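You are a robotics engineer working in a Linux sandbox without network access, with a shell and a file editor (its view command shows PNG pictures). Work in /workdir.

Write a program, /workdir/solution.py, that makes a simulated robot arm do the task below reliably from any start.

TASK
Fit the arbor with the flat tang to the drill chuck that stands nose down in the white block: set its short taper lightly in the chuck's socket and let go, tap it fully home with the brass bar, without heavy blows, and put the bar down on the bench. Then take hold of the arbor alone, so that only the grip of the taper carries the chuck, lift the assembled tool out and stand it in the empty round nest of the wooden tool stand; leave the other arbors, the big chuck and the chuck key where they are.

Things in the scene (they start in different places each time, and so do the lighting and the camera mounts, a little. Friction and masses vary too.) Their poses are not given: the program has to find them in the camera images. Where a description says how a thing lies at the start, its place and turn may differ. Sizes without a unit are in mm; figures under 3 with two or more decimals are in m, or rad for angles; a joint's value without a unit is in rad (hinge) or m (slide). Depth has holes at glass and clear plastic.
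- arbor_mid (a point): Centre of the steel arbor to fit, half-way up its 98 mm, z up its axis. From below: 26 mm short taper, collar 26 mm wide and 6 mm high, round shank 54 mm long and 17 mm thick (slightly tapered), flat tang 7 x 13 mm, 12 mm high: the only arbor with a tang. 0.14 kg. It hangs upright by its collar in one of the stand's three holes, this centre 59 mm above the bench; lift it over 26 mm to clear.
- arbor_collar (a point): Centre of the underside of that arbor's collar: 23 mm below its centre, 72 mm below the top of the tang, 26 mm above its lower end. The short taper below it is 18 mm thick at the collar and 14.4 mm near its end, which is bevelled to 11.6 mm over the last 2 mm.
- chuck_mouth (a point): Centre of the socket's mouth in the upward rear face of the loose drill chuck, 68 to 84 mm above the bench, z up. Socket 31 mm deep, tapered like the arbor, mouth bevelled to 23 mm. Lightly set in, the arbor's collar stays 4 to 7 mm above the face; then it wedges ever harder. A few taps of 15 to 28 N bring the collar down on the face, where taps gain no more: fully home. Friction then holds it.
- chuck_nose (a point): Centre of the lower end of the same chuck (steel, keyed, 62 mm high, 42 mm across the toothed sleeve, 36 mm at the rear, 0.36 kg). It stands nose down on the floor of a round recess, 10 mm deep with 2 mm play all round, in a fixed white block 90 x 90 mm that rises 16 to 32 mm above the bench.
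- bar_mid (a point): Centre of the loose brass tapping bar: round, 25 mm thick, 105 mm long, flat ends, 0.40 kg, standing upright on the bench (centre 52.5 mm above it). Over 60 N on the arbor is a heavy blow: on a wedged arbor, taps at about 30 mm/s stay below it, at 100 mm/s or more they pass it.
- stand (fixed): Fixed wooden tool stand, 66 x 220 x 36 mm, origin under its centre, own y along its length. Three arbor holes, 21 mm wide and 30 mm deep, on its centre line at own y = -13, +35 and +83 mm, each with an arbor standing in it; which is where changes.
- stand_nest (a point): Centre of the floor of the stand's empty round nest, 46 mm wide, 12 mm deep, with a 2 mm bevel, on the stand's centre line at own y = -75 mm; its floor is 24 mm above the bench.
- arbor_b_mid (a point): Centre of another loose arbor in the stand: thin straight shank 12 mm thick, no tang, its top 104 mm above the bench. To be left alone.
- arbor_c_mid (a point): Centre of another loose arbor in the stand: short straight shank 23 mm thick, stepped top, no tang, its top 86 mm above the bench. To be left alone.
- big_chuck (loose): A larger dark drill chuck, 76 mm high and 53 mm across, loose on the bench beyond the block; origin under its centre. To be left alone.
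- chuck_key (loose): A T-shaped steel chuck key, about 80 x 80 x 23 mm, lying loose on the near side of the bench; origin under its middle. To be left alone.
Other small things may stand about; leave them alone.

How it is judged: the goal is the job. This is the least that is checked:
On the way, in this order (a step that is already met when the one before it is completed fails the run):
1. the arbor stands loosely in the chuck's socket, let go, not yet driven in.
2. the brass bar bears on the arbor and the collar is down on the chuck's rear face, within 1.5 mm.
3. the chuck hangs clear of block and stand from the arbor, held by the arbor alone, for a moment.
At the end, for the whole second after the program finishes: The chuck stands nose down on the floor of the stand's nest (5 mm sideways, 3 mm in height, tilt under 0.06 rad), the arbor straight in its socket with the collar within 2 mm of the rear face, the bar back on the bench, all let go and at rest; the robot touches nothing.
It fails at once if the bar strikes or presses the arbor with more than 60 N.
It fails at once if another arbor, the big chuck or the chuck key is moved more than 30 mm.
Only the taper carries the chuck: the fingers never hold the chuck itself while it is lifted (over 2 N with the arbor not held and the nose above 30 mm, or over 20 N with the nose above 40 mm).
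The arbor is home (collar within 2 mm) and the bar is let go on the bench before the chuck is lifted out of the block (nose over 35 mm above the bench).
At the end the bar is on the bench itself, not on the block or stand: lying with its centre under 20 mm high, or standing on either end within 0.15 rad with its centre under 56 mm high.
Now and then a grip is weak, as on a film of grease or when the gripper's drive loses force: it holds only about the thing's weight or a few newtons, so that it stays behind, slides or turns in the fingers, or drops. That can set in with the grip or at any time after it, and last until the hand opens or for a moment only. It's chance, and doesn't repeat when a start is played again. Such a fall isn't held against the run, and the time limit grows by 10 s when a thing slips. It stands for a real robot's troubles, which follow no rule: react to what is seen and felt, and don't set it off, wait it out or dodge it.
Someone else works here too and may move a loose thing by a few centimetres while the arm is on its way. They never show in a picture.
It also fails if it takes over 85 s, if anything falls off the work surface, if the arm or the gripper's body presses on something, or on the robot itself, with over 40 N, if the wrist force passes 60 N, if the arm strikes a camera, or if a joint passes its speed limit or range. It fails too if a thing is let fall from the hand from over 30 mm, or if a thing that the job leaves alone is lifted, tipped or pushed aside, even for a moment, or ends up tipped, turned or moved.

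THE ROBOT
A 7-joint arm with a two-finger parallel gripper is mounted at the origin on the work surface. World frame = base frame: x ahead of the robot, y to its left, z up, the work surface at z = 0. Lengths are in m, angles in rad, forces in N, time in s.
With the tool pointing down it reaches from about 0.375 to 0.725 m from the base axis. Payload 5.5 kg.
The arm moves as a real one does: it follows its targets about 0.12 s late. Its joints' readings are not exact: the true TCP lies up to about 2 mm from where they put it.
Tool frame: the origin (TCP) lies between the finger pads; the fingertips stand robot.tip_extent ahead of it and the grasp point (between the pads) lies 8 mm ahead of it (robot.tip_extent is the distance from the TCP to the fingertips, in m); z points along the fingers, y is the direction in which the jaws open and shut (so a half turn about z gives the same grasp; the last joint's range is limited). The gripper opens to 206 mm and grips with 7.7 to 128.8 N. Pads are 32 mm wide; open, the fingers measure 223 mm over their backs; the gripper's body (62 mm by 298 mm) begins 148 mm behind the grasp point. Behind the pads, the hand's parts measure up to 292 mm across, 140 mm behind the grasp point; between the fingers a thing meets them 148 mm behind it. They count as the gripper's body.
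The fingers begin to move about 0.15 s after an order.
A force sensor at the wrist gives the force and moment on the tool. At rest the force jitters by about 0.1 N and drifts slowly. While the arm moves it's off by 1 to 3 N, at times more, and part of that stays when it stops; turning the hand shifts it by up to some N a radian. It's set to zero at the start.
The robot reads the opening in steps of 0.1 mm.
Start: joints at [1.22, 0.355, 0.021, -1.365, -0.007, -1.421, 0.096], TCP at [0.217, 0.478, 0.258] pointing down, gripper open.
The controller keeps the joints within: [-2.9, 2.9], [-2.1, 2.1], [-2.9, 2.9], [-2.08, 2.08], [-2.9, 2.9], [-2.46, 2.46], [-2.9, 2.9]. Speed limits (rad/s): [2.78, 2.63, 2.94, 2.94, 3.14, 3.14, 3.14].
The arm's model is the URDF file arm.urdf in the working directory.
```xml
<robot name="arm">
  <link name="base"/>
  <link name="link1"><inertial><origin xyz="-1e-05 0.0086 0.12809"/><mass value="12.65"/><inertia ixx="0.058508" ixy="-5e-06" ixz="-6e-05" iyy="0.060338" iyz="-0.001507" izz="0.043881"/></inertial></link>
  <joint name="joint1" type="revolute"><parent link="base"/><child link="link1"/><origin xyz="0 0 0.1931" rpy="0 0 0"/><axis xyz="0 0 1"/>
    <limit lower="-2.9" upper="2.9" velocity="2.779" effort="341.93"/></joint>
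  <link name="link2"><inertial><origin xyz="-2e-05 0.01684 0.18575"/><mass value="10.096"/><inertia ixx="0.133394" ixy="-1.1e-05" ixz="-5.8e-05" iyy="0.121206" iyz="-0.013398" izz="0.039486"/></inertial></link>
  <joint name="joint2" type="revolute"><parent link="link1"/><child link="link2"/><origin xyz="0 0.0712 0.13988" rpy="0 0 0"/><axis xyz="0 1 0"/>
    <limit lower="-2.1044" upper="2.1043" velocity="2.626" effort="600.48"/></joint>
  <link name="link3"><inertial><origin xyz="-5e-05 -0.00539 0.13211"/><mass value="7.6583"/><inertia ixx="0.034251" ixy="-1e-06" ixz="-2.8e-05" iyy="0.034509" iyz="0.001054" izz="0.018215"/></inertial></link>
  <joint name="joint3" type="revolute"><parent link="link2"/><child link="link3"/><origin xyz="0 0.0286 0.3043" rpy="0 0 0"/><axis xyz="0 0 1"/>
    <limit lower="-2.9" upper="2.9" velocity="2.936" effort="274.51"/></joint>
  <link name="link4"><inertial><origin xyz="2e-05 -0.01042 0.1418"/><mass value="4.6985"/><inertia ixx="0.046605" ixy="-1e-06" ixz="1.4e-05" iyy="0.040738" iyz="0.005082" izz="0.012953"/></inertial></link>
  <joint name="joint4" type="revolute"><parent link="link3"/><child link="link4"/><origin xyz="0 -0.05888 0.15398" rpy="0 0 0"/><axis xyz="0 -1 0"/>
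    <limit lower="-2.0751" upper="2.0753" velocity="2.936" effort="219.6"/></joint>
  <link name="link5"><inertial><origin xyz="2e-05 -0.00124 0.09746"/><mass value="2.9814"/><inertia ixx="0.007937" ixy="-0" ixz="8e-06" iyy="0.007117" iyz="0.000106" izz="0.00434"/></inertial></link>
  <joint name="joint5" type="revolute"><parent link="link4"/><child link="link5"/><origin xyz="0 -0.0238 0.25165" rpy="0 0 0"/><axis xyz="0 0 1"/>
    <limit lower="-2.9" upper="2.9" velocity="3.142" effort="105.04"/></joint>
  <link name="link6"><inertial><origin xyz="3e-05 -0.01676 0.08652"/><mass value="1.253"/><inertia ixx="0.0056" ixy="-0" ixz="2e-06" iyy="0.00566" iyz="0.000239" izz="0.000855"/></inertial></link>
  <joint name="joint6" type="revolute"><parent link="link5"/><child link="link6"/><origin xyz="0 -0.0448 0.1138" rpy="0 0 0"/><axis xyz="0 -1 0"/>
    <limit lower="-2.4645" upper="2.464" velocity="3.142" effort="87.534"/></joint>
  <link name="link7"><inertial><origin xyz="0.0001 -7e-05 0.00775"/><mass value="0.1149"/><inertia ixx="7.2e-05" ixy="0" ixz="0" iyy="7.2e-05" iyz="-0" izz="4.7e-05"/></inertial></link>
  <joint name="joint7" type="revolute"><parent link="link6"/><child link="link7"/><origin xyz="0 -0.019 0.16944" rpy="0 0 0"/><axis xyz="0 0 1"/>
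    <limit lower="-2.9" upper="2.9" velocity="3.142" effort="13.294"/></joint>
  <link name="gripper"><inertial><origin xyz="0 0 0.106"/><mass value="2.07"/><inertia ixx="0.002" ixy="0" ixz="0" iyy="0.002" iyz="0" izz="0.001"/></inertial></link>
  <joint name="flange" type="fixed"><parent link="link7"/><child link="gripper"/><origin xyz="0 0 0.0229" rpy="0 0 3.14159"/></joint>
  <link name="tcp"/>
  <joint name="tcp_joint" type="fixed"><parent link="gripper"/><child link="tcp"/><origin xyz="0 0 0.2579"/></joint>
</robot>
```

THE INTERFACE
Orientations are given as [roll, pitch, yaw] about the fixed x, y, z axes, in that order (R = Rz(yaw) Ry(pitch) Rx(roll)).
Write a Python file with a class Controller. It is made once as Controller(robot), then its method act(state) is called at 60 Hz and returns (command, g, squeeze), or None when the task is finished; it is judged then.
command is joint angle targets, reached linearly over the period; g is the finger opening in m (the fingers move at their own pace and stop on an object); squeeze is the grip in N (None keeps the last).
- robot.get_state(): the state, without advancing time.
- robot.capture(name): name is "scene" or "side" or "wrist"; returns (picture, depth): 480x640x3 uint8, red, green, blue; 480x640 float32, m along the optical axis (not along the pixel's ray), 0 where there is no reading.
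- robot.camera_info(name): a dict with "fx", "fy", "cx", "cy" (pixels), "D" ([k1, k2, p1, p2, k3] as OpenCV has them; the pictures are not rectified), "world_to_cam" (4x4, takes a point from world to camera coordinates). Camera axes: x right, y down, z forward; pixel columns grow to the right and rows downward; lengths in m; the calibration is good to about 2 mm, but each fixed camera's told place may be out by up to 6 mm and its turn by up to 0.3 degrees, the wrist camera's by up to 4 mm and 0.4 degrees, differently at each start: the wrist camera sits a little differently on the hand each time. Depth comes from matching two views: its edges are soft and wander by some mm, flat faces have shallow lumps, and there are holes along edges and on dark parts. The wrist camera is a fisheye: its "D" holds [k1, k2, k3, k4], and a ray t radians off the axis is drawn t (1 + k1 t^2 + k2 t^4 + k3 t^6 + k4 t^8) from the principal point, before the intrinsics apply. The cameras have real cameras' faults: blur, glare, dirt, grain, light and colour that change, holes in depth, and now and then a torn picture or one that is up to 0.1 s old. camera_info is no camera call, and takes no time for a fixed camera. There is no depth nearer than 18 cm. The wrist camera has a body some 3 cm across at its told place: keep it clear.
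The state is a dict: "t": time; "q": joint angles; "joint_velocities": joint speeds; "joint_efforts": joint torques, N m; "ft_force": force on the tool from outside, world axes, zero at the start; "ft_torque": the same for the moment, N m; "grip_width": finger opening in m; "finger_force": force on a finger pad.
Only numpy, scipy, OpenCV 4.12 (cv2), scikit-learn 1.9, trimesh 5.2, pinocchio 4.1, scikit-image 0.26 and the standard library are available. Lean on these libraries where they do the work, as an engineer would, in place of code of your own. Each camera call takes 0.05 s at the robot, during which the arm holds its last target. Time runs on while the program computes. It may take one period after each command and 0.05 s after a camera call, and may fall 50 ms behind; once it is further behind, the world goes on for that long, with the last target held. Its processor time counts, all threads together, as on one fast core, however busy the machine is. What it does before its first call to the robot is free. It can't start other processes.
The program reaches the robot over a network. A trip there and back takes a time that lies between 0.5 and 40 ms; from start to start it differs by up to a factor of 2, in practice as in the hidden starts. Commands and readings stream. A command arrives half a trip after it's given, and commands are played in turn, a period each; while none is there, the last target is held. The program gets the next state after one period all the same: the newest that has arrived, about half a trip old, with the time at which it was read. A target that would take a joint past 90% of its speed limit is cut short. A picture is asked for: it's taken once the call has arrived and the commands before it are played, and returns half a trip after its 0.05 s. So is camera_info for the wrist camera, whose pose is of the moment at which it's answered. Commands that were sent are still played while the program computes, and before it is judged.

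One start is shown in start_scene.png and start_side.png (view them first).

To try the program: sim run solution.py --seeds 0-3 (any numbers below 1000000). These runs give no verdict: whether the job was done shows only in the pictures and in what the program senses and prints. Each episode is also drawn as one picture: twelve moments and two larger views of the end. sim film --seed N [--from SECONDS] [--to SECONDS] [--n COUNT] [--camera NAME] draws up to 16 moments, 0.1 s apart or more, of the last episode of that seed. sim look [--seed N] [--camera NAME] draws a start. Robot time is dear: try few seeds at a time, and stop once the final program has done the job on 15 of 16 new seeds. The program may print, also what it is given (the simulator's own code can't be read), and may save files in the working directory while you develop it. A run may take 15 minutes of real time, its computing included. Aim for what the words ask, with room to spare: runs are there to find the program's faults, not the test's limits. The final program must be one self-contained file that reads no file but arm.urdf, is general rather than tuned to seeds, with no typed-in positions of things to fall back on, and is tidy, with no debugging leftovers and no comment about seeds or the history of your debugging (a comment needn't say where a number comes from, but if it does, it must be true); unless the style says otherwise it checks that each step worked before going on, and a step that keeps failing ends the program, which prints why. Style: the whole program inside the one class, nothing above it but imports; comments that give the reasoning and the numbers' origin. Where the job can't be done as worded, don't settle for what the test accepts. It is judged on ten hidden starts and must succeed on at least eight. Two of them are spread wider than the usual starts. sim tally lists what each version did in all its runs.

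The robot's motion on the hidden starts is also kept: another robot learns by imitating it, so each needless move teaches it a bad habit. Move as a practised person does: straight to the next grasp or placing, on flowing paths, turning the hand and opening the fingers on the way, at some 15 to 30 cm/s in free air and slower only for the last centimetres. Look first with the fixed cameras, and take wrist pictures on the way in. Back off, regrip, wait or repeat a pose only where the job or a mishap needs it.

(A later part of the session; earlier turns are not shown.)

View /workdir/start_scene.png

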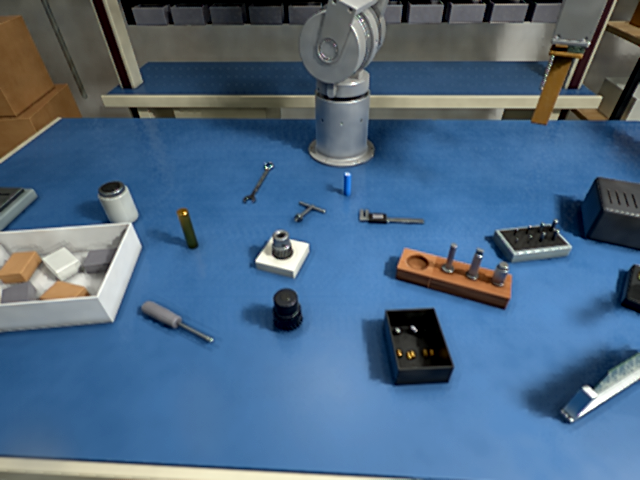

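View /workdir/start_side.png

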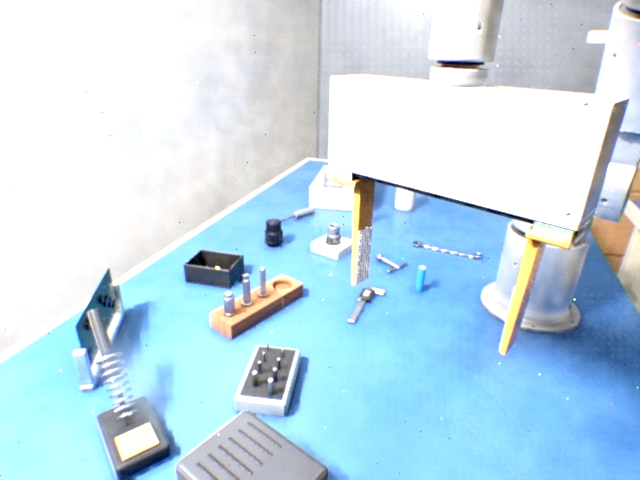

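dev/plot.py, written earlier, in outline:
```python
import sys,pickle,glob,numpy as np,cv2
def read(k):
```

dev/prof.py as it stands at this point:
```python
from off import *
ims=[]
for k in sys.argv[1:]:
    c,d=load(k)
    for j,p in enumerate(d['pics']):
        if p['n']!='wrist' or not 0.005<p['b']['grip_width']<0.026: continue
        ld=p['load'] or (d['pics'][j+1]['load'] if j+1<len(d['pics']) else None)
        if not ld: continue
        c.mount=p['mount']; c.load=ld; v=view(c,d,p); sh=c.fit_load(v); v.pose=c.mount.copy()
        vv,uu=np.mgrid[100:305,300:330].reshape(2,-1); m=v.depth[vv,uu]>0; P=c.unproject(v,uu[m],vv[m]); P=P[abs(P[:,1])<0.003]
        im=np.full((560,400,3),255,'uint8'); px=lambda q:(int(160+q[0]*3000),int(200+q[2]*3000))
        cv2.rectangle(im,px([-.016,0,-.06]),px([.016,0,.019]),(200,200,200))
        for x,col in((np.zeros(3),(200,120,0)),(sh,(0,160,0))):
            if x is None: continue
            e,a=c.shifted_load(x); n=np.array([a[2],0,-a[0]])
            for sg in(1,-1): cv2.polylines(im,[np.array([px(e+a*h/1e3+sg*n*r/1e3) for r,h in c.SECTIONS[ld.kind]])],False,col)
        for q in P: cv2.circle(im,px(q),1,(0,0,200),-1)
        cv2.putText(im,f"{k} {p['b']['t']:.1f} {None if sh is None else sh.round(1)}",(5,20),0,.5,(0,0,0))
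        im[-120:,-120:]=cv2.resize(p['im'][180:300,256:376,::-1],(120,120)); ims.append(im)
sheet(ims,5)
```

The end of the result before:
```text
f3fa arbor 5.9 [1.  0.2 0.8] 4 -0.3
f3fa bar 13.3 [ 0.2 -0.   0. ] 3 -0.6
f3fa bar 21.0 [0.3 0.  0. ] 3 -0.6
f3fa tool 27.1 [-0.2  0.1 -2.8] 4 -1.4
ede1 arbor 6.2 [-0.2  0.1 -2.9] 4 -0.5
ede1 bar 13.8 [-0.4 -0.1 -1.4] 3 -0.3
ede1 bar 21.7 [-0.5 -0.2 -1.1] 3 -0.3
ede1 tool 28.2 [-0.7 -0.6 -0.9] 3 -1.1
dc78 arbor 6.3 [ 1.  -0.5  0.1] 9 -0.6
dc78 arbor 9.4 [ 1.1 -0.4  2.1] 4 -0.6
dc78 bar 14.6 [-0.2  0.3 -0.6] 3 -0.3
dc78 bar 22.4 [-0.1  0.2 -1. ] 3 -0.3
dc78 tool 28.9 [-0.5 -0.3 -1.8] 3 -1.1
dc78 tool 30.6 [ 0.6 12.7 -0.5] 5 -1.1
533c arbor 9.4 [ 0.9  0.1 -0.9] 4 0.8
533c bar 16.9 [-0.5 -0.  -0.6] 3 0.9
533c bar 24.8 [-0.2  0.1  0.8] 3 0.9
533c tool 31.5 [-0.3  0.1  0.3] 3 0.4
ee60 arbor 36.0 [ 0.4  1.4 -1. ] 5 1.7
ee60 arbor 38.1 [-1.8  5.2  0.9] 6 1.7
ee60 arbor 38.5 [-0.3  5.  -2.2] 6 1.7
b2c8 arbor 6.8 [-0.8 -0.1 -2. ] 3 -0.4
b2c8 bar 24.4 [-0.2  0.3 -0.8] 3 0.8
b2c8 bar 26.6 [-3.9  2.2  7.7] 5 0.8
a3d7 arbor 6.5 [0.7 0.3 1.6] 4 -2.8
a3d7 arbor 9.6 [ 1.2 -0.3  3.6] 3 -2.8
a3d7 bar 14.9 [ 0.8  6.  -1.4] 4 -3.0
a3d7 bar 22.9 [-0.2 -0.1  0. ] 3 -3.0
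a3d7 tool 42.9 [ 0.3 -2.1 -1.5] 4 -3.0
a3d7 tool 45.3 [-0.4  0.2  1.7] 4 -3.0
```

```bash
cd /workdir && sed -i 's/c.mount=p\[.mount.\]; c.load=ld;/ld.depth_error\/=(1e3 if abs(ld.depth_error)>0.01 else 1); c.mount=p["mount"]; c.load=ld;/; s/P=P\[abs(P\[:,1\])<0.003\]/P=P[abs(P[:,1])<0.003]-ld.depth_error*c.UP/' dev/prof.py && python3 dev/prof.py a3d7 b2c8
```

View /workdir/pics/t.png

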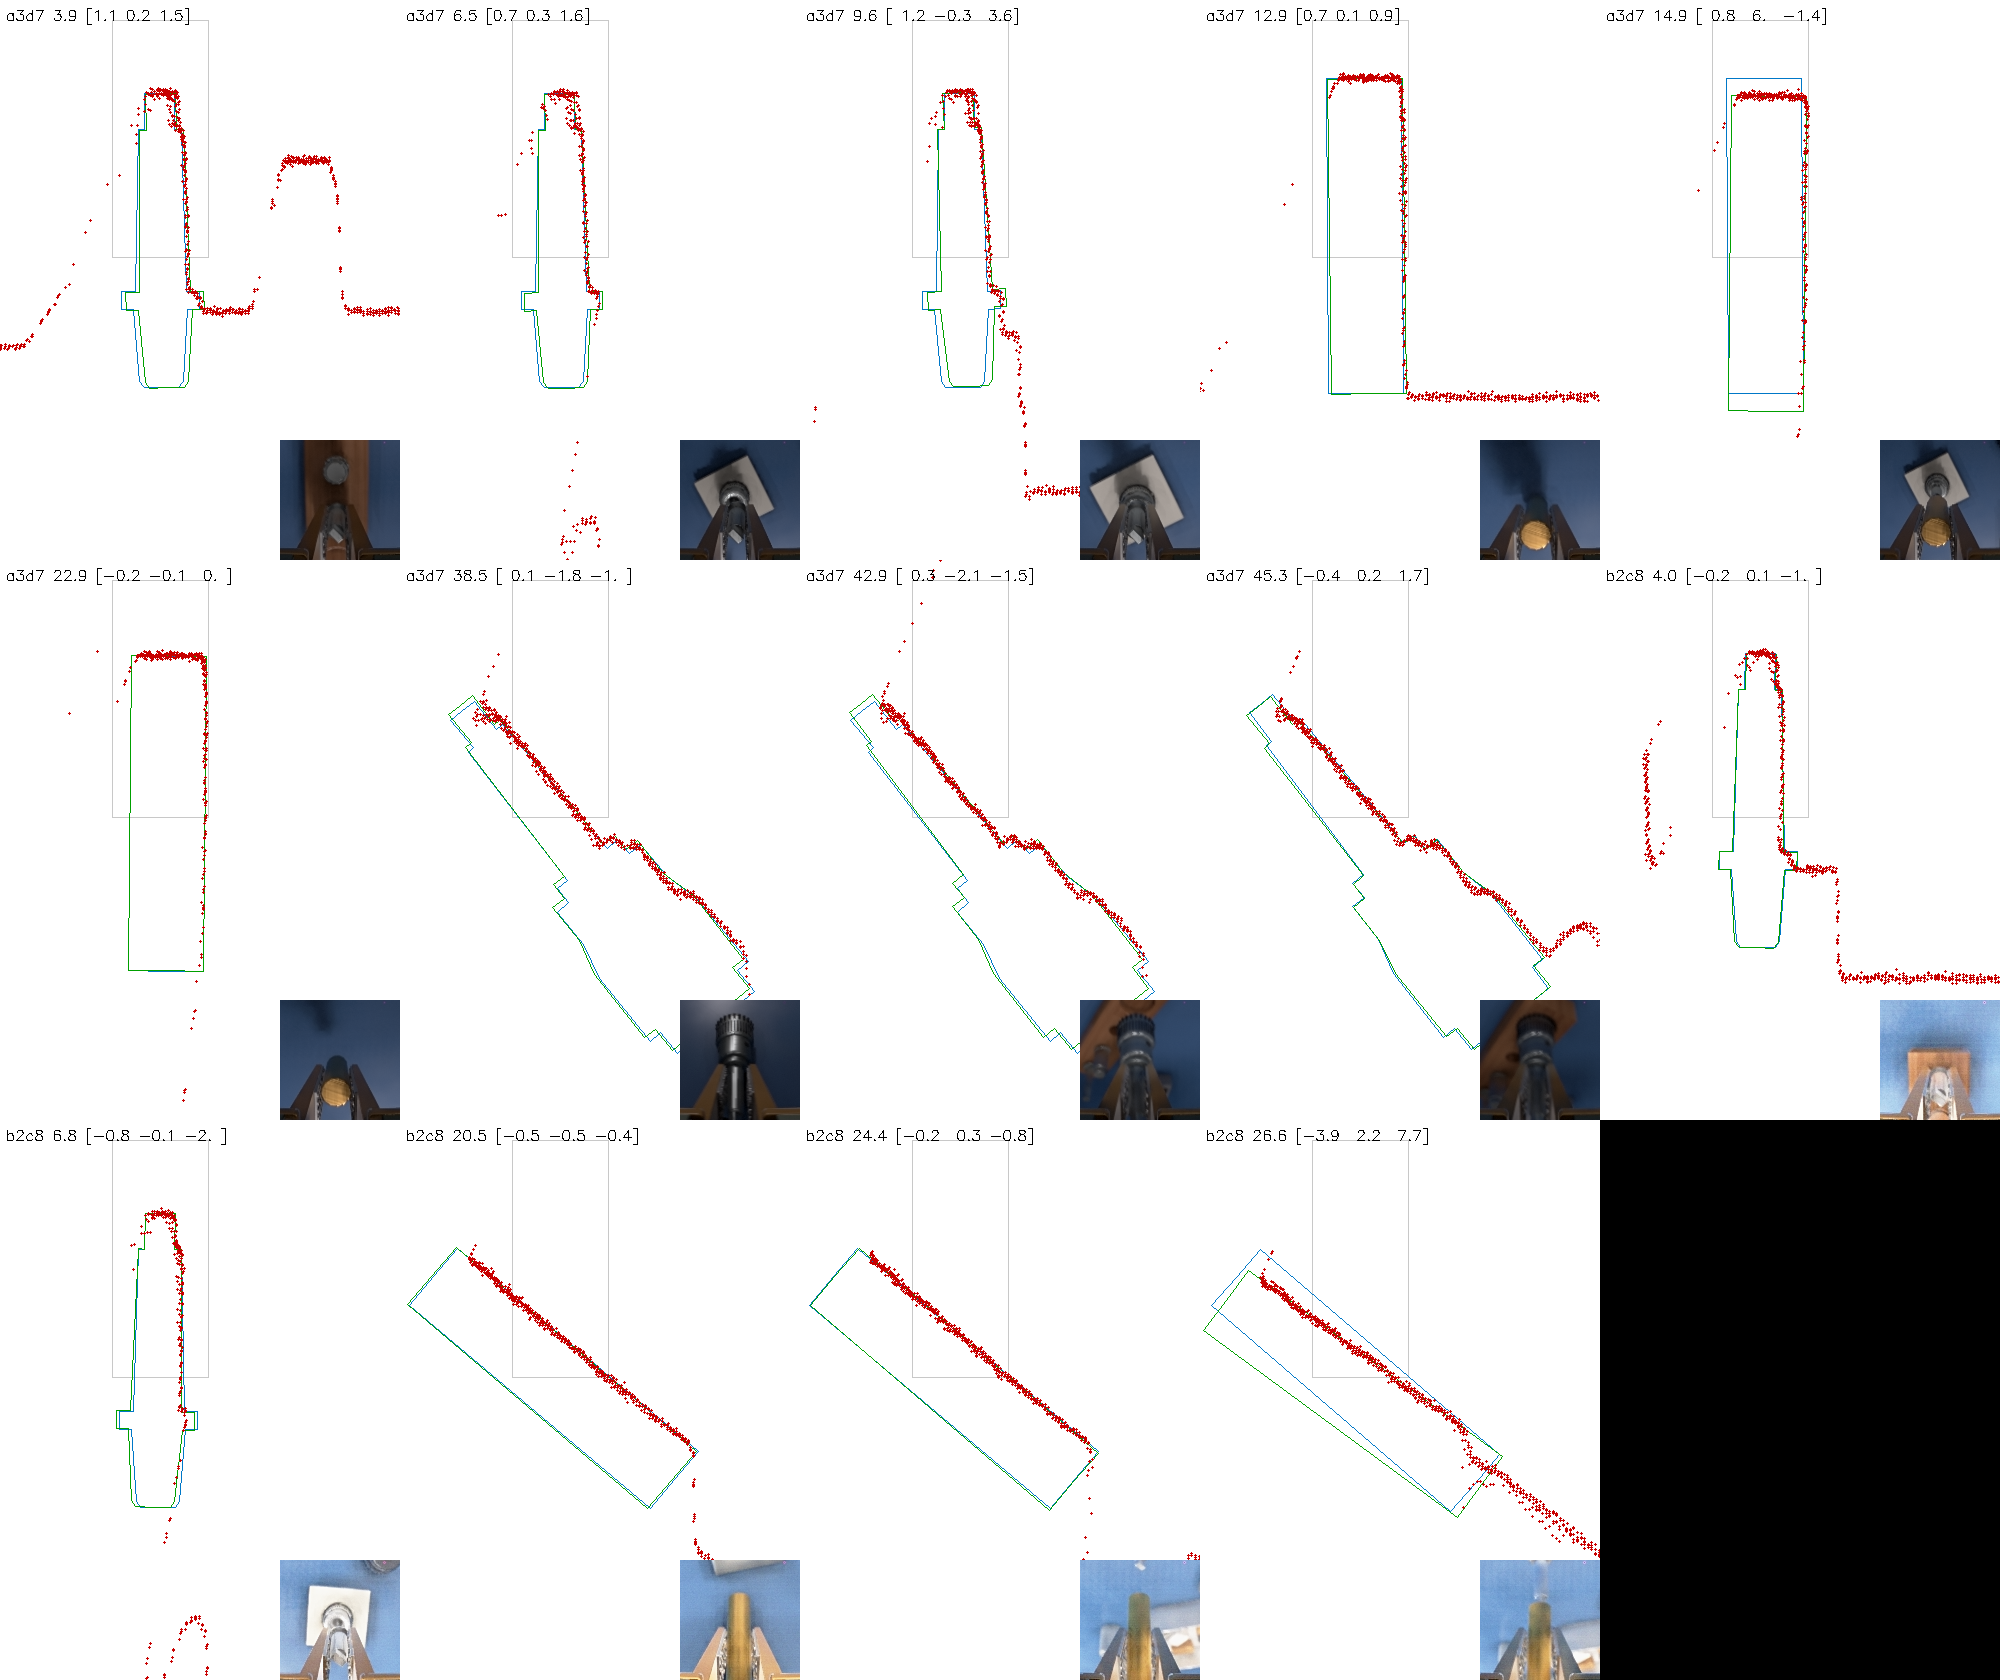

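```bash
cd /workdir && cat solution.py dev/wrap.py > dev/run.py && sim run dev/run.py --seeds 13-16
```

```text
seed 13: ran (36.33 s, 0.2 s of it while the program computed)
  peaks (forces smoothed over 0.04 s; joint_speed as a share of its limit): {'wrist_N': 44.38, 'joint_speed': 0.27}; upsets: ['bar was moved 32 mm at 7.5 s']
  printed:
    log cb7f
       felt True 1.0mm F[ 0.  -1.1  1.8]
      8.7 s  the arbor stands in the socket, its collar 7.0 mm above the face
       tap 18->21N 3.81;   tap 27->29N 2.97;   tap 35->36N 2.29;   tap 42->44N 1.64;   tap 48->49N 1.11;   tap 48->51N 1.03; 22.3 s  taps of [21, 29, 36, 44, 49, 51] N; the last gained 0.08 mm: home
       felt True 0.2mm F[0.3 0.2 2.7]
     26.2 s  the bar is back on the bench
     28.3 s  the tang's height puts the collar 1.1 mm above the face
       felt True -0.2mm F[ 0.7  0.  -0. ]
     35.0 s  done: the tool stands in the nest, 1.3 mm off centre
seed 14: ran (33.16 s, 0.17 s of it while the program computed)
  peaks (forces smoothed over 0.04 s; joint_speed as a share of its limit): {'wrist_N': 45.42, 'joint_speed': 0.41}
  printed:
    log 72c2
       felt True 1.3mm F[-1.5  0.4  1.3]
      8.6 s  the arbor stands in the socket, its collar 7.3 mm above the face
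       tap 18->22N 3.19;   tap 28->30N 2.38;   tap 36->38N 1.67;   tap 44->45N 0.88;   tap 48->51N 0.60;   tap 48->52N 0.56; 20.9 s  taps of [22, 30, 38, 45, 51, 52] N; the last gained 0.04 mm: home
       felt True 0.3mm F[ 0.   0.3 -2.3]
     24.0 s  the bar is back on the bench
     25.4 s  the tang's height puts the collar 0.7 mm above the face
       felt True 0.0mm F[-0.4 -0.4 -1.5]
     31.9 s  done: the tool stands in the nest, 1.0 mm off centre
seed 15: ran (34.13 s, 0.18 s of it while the program computed)
  peaks (forces smoothed over 0.04 s; joint_speed as a share of its limit): {'wrist_N': 44.71, 'joint_speed': 0.2}
  printed:
    log 7ff7
       felt True 0.8mm F[ 0.2 -1.7  1.6]
      8.8 s  the arbor stands in the socket, its collar 6.8 mm above the face
     12.0 s  the bar slips
       tap 18->21N 3.13;   tap 27->30N 2.13;   tap 36->38N 1.29;   tap 44->48N 0.75;   tap 48->51N 0.69; 21.6 s  taps of [21, 30, 38, 48, 51] N; the last gained 0.06 mm: home
       felt True 0.4mm F[-0.3  0.6 -1.6]
     24.8 s  the bar is back on the bench
     26.4 s  the tang's height puts the collar 0.8 mm above the face
       felt True -0.0mm F[-0.5  0.3 -1.7]
     32.8 s  done: the tool stands in the nest, 0.6 mm off centre
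seed 16: ran (34.26 s, 0.2 s of it while the program computed)
  peaks (forces smoothed over 0.04 s; joint_speed as a share of its limit): {'wrist_N': 44.77, 'joint_speed': 0.26}; upsets: ['bar was moved 20 mm at 6.3 s']
  printed:
    log 39de
       felt True 0.5mm F[ 0.2 -2.1  1.6]
      9.1 s  the arbor stands in the socket, its collar 6.5 mm above the face
       tap 18->22N 2.95;   tap 28->31N 2.10;   tap 37->39N 1.44;   tap 45->48N 0.74;   tap 48->51N 0.56; 20.9 s  taps of [22, 31, 39, 48, 51] N; the last gained 0.18 mm: home
       felt True 0.2mm F[-0.3  0.6 -1.1]
     24.4 s  the bar is back on the bench
     26.2 s  the tang's height puts the collar 1.2 mm above the face
       felt True 0.2mm F[-0.2 -0.5 -0.5]
     32.9 s  done: the tool stands in the nest, 0.7 mm off centre
seed 13 drawn, picture: /workdir/pics/film_24_13.png
seed 14 drawn, picture: /workdir/pics/film_24_14.png
seed 15 drawn, picture: /workdir/pics/film_24_15.png
seed 16 drawn, picture: /workdir/pics/film_24_16.png
4 run
```

```bash
cd /workdir && cat dev/fz.py; python3 dev/fz.py cb7f 72c2 7ff7 39de
```

View /workdir/pics/p.png

View /workdir/pics/film_24_13.png

```text
import pickle,glob,numpy as np,cv2,sys
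sys.path.insert(0,'dev')
from plot import read
ims=[]
for k in sys.argv[1:]:
    d=read(k)
    ts=[t for t,a in d['notes'] if a[0]=='tap']
    if not ts: continue
    S=[s for s in d['st'] if ts[0]-1.9<s['t']<ts[-1]+0.1]
    z=np.array([s['p'][2] for s in S])*1e3; F=np.array([s['ft_force'][2] for s in S]); F-=np.percentile(F,20)
    im=np.full((500,900,3),255,'uint8'); z0=z.min()-0.3
    for x in range(10): cv2.line(im,(880-x*100,0),(880-x*100,500),(220,220,220))
    for f in range(0,70,10): cv2.line(im,(0,470-f*7),(900,470-f*7),(220,220,220)); cv2.putText(im,str(f),(0,470-f*7),0,.5,(0,0,0))
    p=np.c_[880-(z-z0)*100,470-F*7].astype('i4'); cv2.polylines(im,[p],False,(0,0,200),1,cv2.LINE_AA)
    for q in p: cv2.circle(im,tuple(q),2,(0,0,0),-1)
    cv2.putText(im,k,(50,20),0,.6,(0,0,0)); ims.append(im)
if len(ims)%2: ims.append(ims[0]*0)
cv2.imwrite('pics/p.png',np.vstack([np.hstack(ims[i:i+2]) for i in range(0,len(ims),2)]))
```

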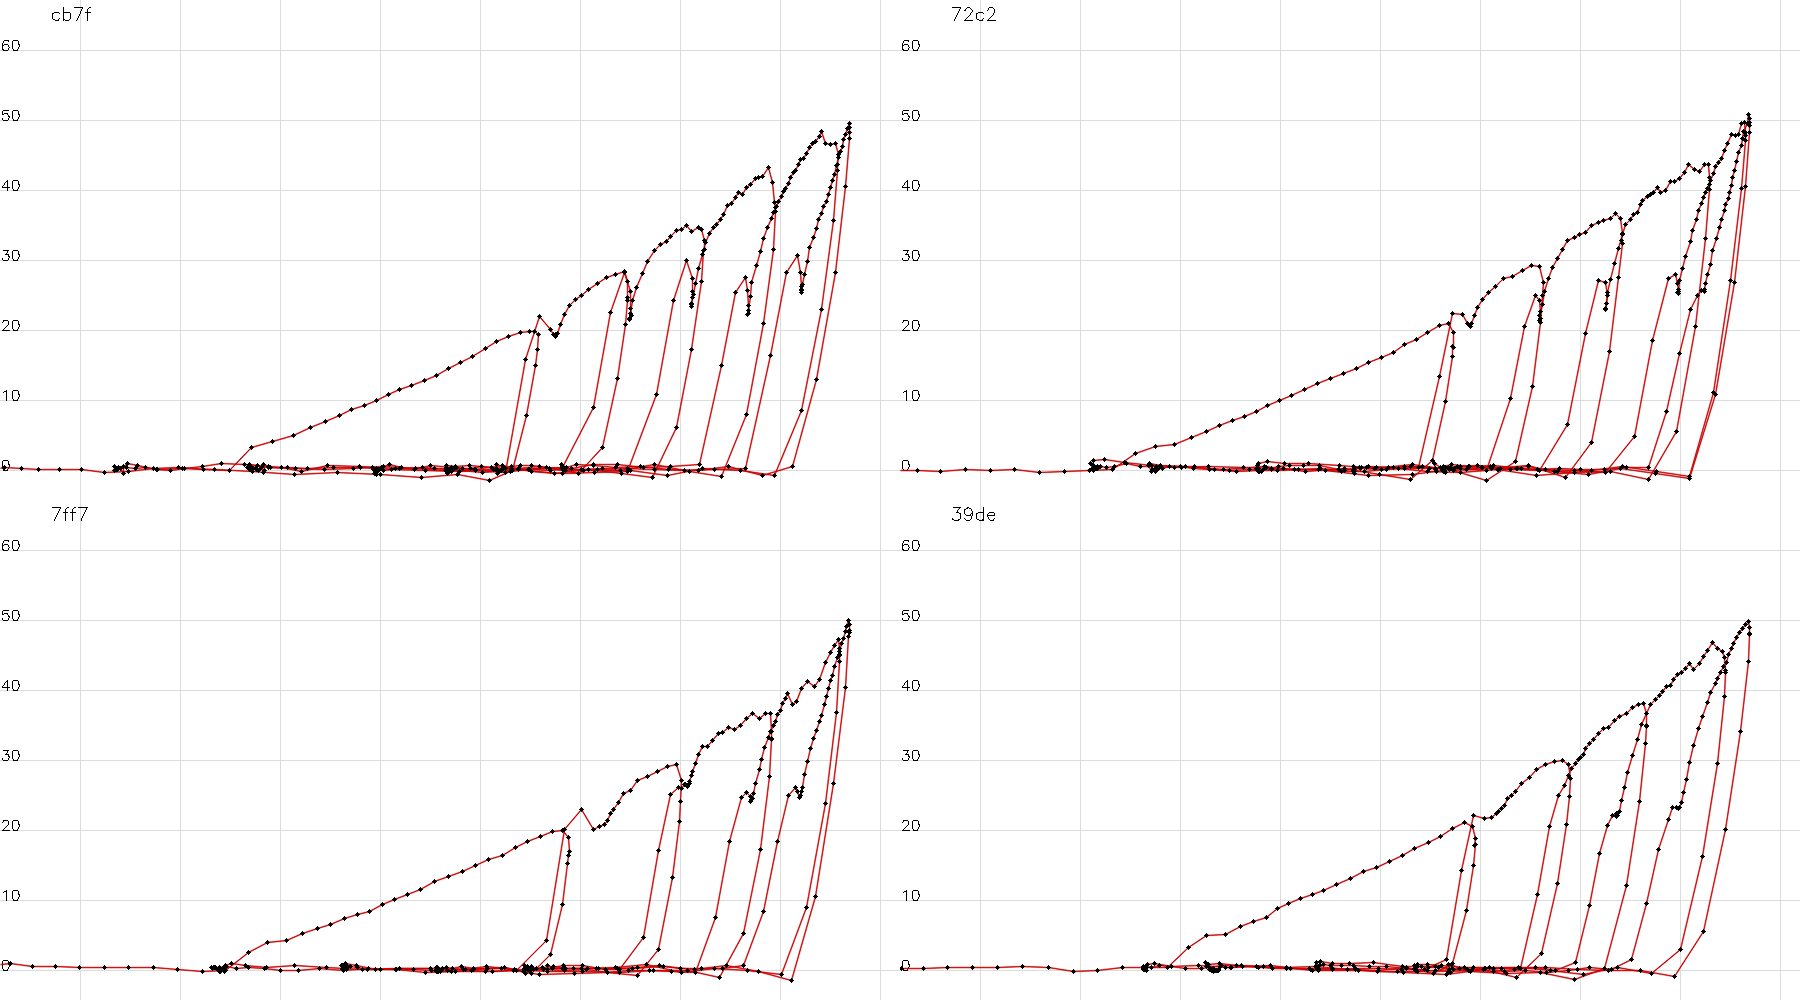

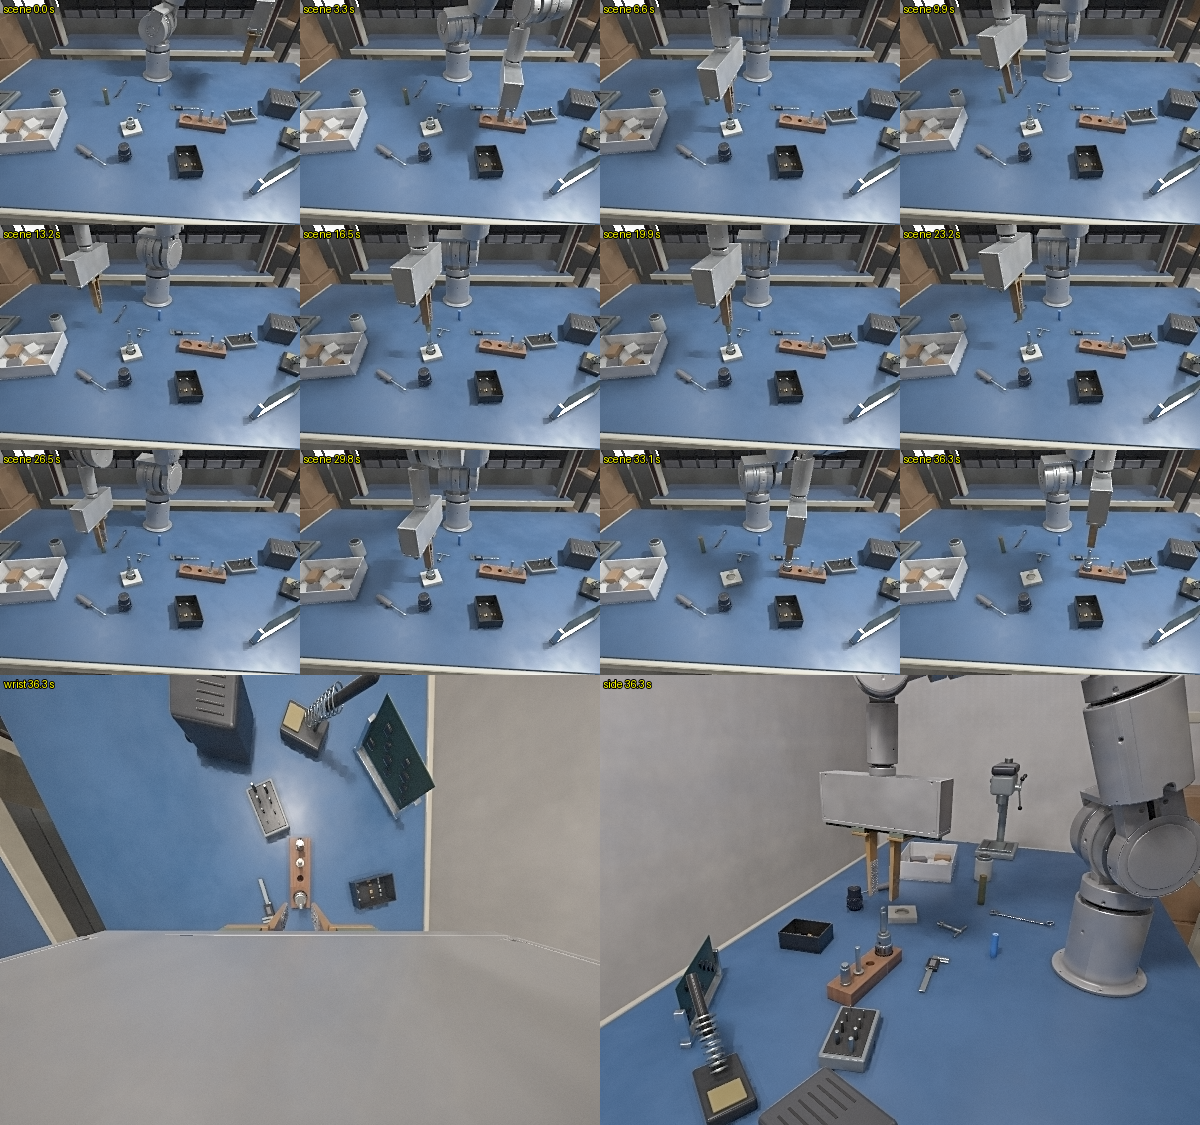

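```bash
cd /workdir && cat > dev/lat.py <<'E'
import numpy as np,sys,cv2
sys.path.insert(0,'dev')
from plot import read
np.set_printoptions(precision=2,suppress=True,linewidth=200)
for k in sys.argv[1:]:
    d=read(k)
    ts=[t for t,a in d['notes'] if a[0]=='tap']
    if not ts: continue
    print(k)
    S=[s for s in d['st'] if ts[0]-1.9<s['t']<ts[-1]+0.1]
    T=np.array([s['t'] for s in S]); F=np.array([s['ft_force'] for s in S]); M=np.array([s['ft_torque'] for s in S]); P=np.array([s['p'] for s in S])*1e3; C=np.array([s['cmd'] for s in S])*1e3
    free=F[:,2]<np.percentile(F[:,2],25); F=F-np.median(F[free],0); M=M-np.median(M[free],0)
    t0=T[0]
    for t in ts:
        m=np.flatnonzero((T>t0)&(T<=t)); i=m[F[m,2].argmax()]; t0=t
        print('  F',F[i],'M',M[i],'p-cmd',P[i]-C[i])
E
python3 dev/lat.py cb7f 72c2 7ff7 39de f3fa ede1 dc78 533c a3d7; python3 dev/fz.py f3fa ede1 dc78 533c a3d7 bab9 1b3f d5b5
```

View /workdir/pics/p.png

```text
cb7f
  F [ 0.25  0.11 19.94] M [0.08 0.   0.  ] p-cmd [ 1.02 -0.52 -5.03]
  F [ 0.07  0.45 28.5 ] M [0.22 0.1  0.02] p-cmd [ 1.45 -0.81 -4.79]
  F [-0.81  0.73 35.07] M [ 0.29  0.25 -0.  ] p-cmd [ 1.69 -0.93  0.38]
  F [-1.19  1.02 43.39] M [0.34 0.23 0.01] p-cmd [ 2.28 -1.32 -2.67]
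  F [-1.17  0.93 48.5 ] M [0.35 0.22 0.01] p-cmd [ 2.89 -0.82  1.43]
  F [-1.3   1.13 49.69] M [ 0.27  0.4  -0.02] p-cmd [ 2.83 -0.41 -2.57]
72c2
  F [-0.16  0.04 21.16] M [0.08 0.17 0.01] p-cmd [ 0.9  -0.61 -5.  ]
  F [-1.47  0.29 29.39] M [0.13 0.44 0.02] p-cmd [ 1.28 -0.9  -3.04]
  F [-1.77  0.1  36.77] M [ 0.11  0.62 -0.  ] p-cmd [ 1.79 -0.43 -2.87]
  F [-1.8   0.37 43.87] M [ 0.08  0.72 -0.  ] p-cmd [ 2.09 -0.84  2.78]
  F [-1.93  0.29 49.85] M [ 0.    0.8  -0.01] p-cmd [ 2.5  -0.02 -4.42]
  F [-2.49  0.69 50.98] M [ 0.22  0.9  -0.01] p-cmd [ 2.31 -0.64 -2.57]
7ff7
  F [-0.16  0.26 20.12] M [0.04 0.1  0.01] p-cmd [ 0.96 -0.47 -5.07]
  F [-0.49  0.1  29.57] M [0.06 0.26 0.  ] p-cmd [ 1.54 -0.88 -4.8 ]
  F [-0.91  0.43 36.86] M [ 0.03  0.4  -0.01] p-cmd [ 1.96 -0.96 -4.56]
  F [-1.83  0.4  47.45] M [ 0.03  0.61 -0.  ] p-cmd [ 2.47 -0.57 -2.61]
  F [-2.6  -0.06 50.09] M [0.01 0.83 0.  ] p-cmd [ 2.71 -0.43 -2.49]
39de
  F [-0.34  0.12 21.15] M [ 0.02  0.11 -0.01] p-cmd [ 0.85 -0.16 -5.08]
  F [-0.54 -0.45 30.02] M [ 0.03  0.22 -0.01] p-cmd [ 1.37 -0.13 -4.88]
  F [-1.03 -0.08 38.21] M [ 0.03  0.3  -0.02] p-cmd [ 2.46 -0.99 -4.49]
  F [-1.75 -0.19 46.85] M [-0.15  0.42  0.  ] p-cmd [ 2.83 -0.88 -0.59]
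  F [-1.4  -0.88 49.98] M [-0.26  0.4   0.01] p-cmd [ 3.11 -0.62 -4.3 ]
f3fa
  F [ 0.16 -0.42 19.54] M [-0.04  0.15 -0.01] p-cmd [ 0.8  -0.15 -5.12]
  F [-0.87  0.4  28.79] M [0.03 0.33 0.02] p-cmd [ 1.3   0.23 -4.89]
  F [-1.62  0.27 37.52] M [ 0.02  0.55 -0.01] p-cmd [ 2.34 -0.58 -2.75]
  F [-1.72 -0.04 43.22] M [-0.02  0.58 -0.01] p-cmd [ 2.56 -0.58 -4.4 ]
  F [-2.54  0.13 44.67] M [-0.05  0.71 -0.  ] p-cmd [ 2.5  -0.15 -2.59]
ede1
  F [ 0.06  0.09 18.35] M [0.03 0.03 0.01] p-cmd [ 0.85 -0.47 -5.09]
  F [-0.81 -0.24 27.12] M [ 0.08  0.23 -0.02] p-cmd [ 1.45 -0.75 -3.03]
  F [-1.15  0.49 34.3 ] M [ 0.14  0.33 -0.  ] p-cmd [ 1.81 -0.76 -2.9 ]
  F [-1.47  0.19 41.38] M [ 0.02  0.45 -0.  ] p-cmd [ 2.4  -0.29  0.84]
  F [-1.91  0.17 43.17] M [0.07 0.43 0.  ] p-cmd [ 2.34 -0.53 -2.66]
dc78
  F [-0.46  0.03 17.5 ] M [0.09 0.1  0.  ] p-cmd [ 0.72 -0.44 -3.6 ]
  F [ 0.08  0.65 25.91] M [0.22 0.18 0.  ] p-cmd [ 1.05 -0.76 -4.81]
  F [-0.91  0.91 33.49] M [ 0.28  0.33 -0.01] p-cmd [ 1.39 -0.98 -3.02]
  F [-1.73  1.25 41.33] M [0.35 0.41 0.02] p-cmd [ 1.94 -1.18 -0.84]
  F [-1.74  0.7  42.59] M [ 0.23  0.53 -0.01] p-cmd [ 2.11 -0.29 -2.87]
533c
  F [-0.02  0.19 17.76] M [0.1  0.02 0.  ] p-cmd [ 0.76 -0.44 -5.11]
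  F [-0.64  0.67 26.92] M [0.23 0.23 0.02] p-cmd [ 1.22 -0.75 -3.17]
  F [-0.97  0.9  34.9 ] M [0.33 0.31 0.  ] p-cmd [ 1.67 -1.08 -2.93]
  F [-1.87  1.63 44.63] M [0.38 0.41 0.  ] p-cmd [ 2.28 -0.89 -2.57]
  F [-2.38  0.48 43.55] M [0.2  0.62 0.01] p-cmd [ 2.11 -0.23 -2.82]
a3d7
  F [ 0.25  0.47 19.98] M [0.23 0.13 0.  ] p-cmd [ 0.8  -0.46 -5.05]
  F [-1.09  0.93 28.97] M [0.4  0.35 0.01] p-cmd [ 1.47 -0.67 -4.68]
  F [-1.33  0.8  36.41] M [0.38 0.5  0.02] p-cmd [ 1.89 -0.19 -4.62]
  F [-1.59  1.48 46.78] M [0.48 0.64 0.  ] p-cmd [ 2.29 -0.56 -4.36]
  F [-2.22  1.29 50.97] M [ 0.4   0.74 -0.  ] p-cmd [ 2.35 -0.6  -4.38]
```

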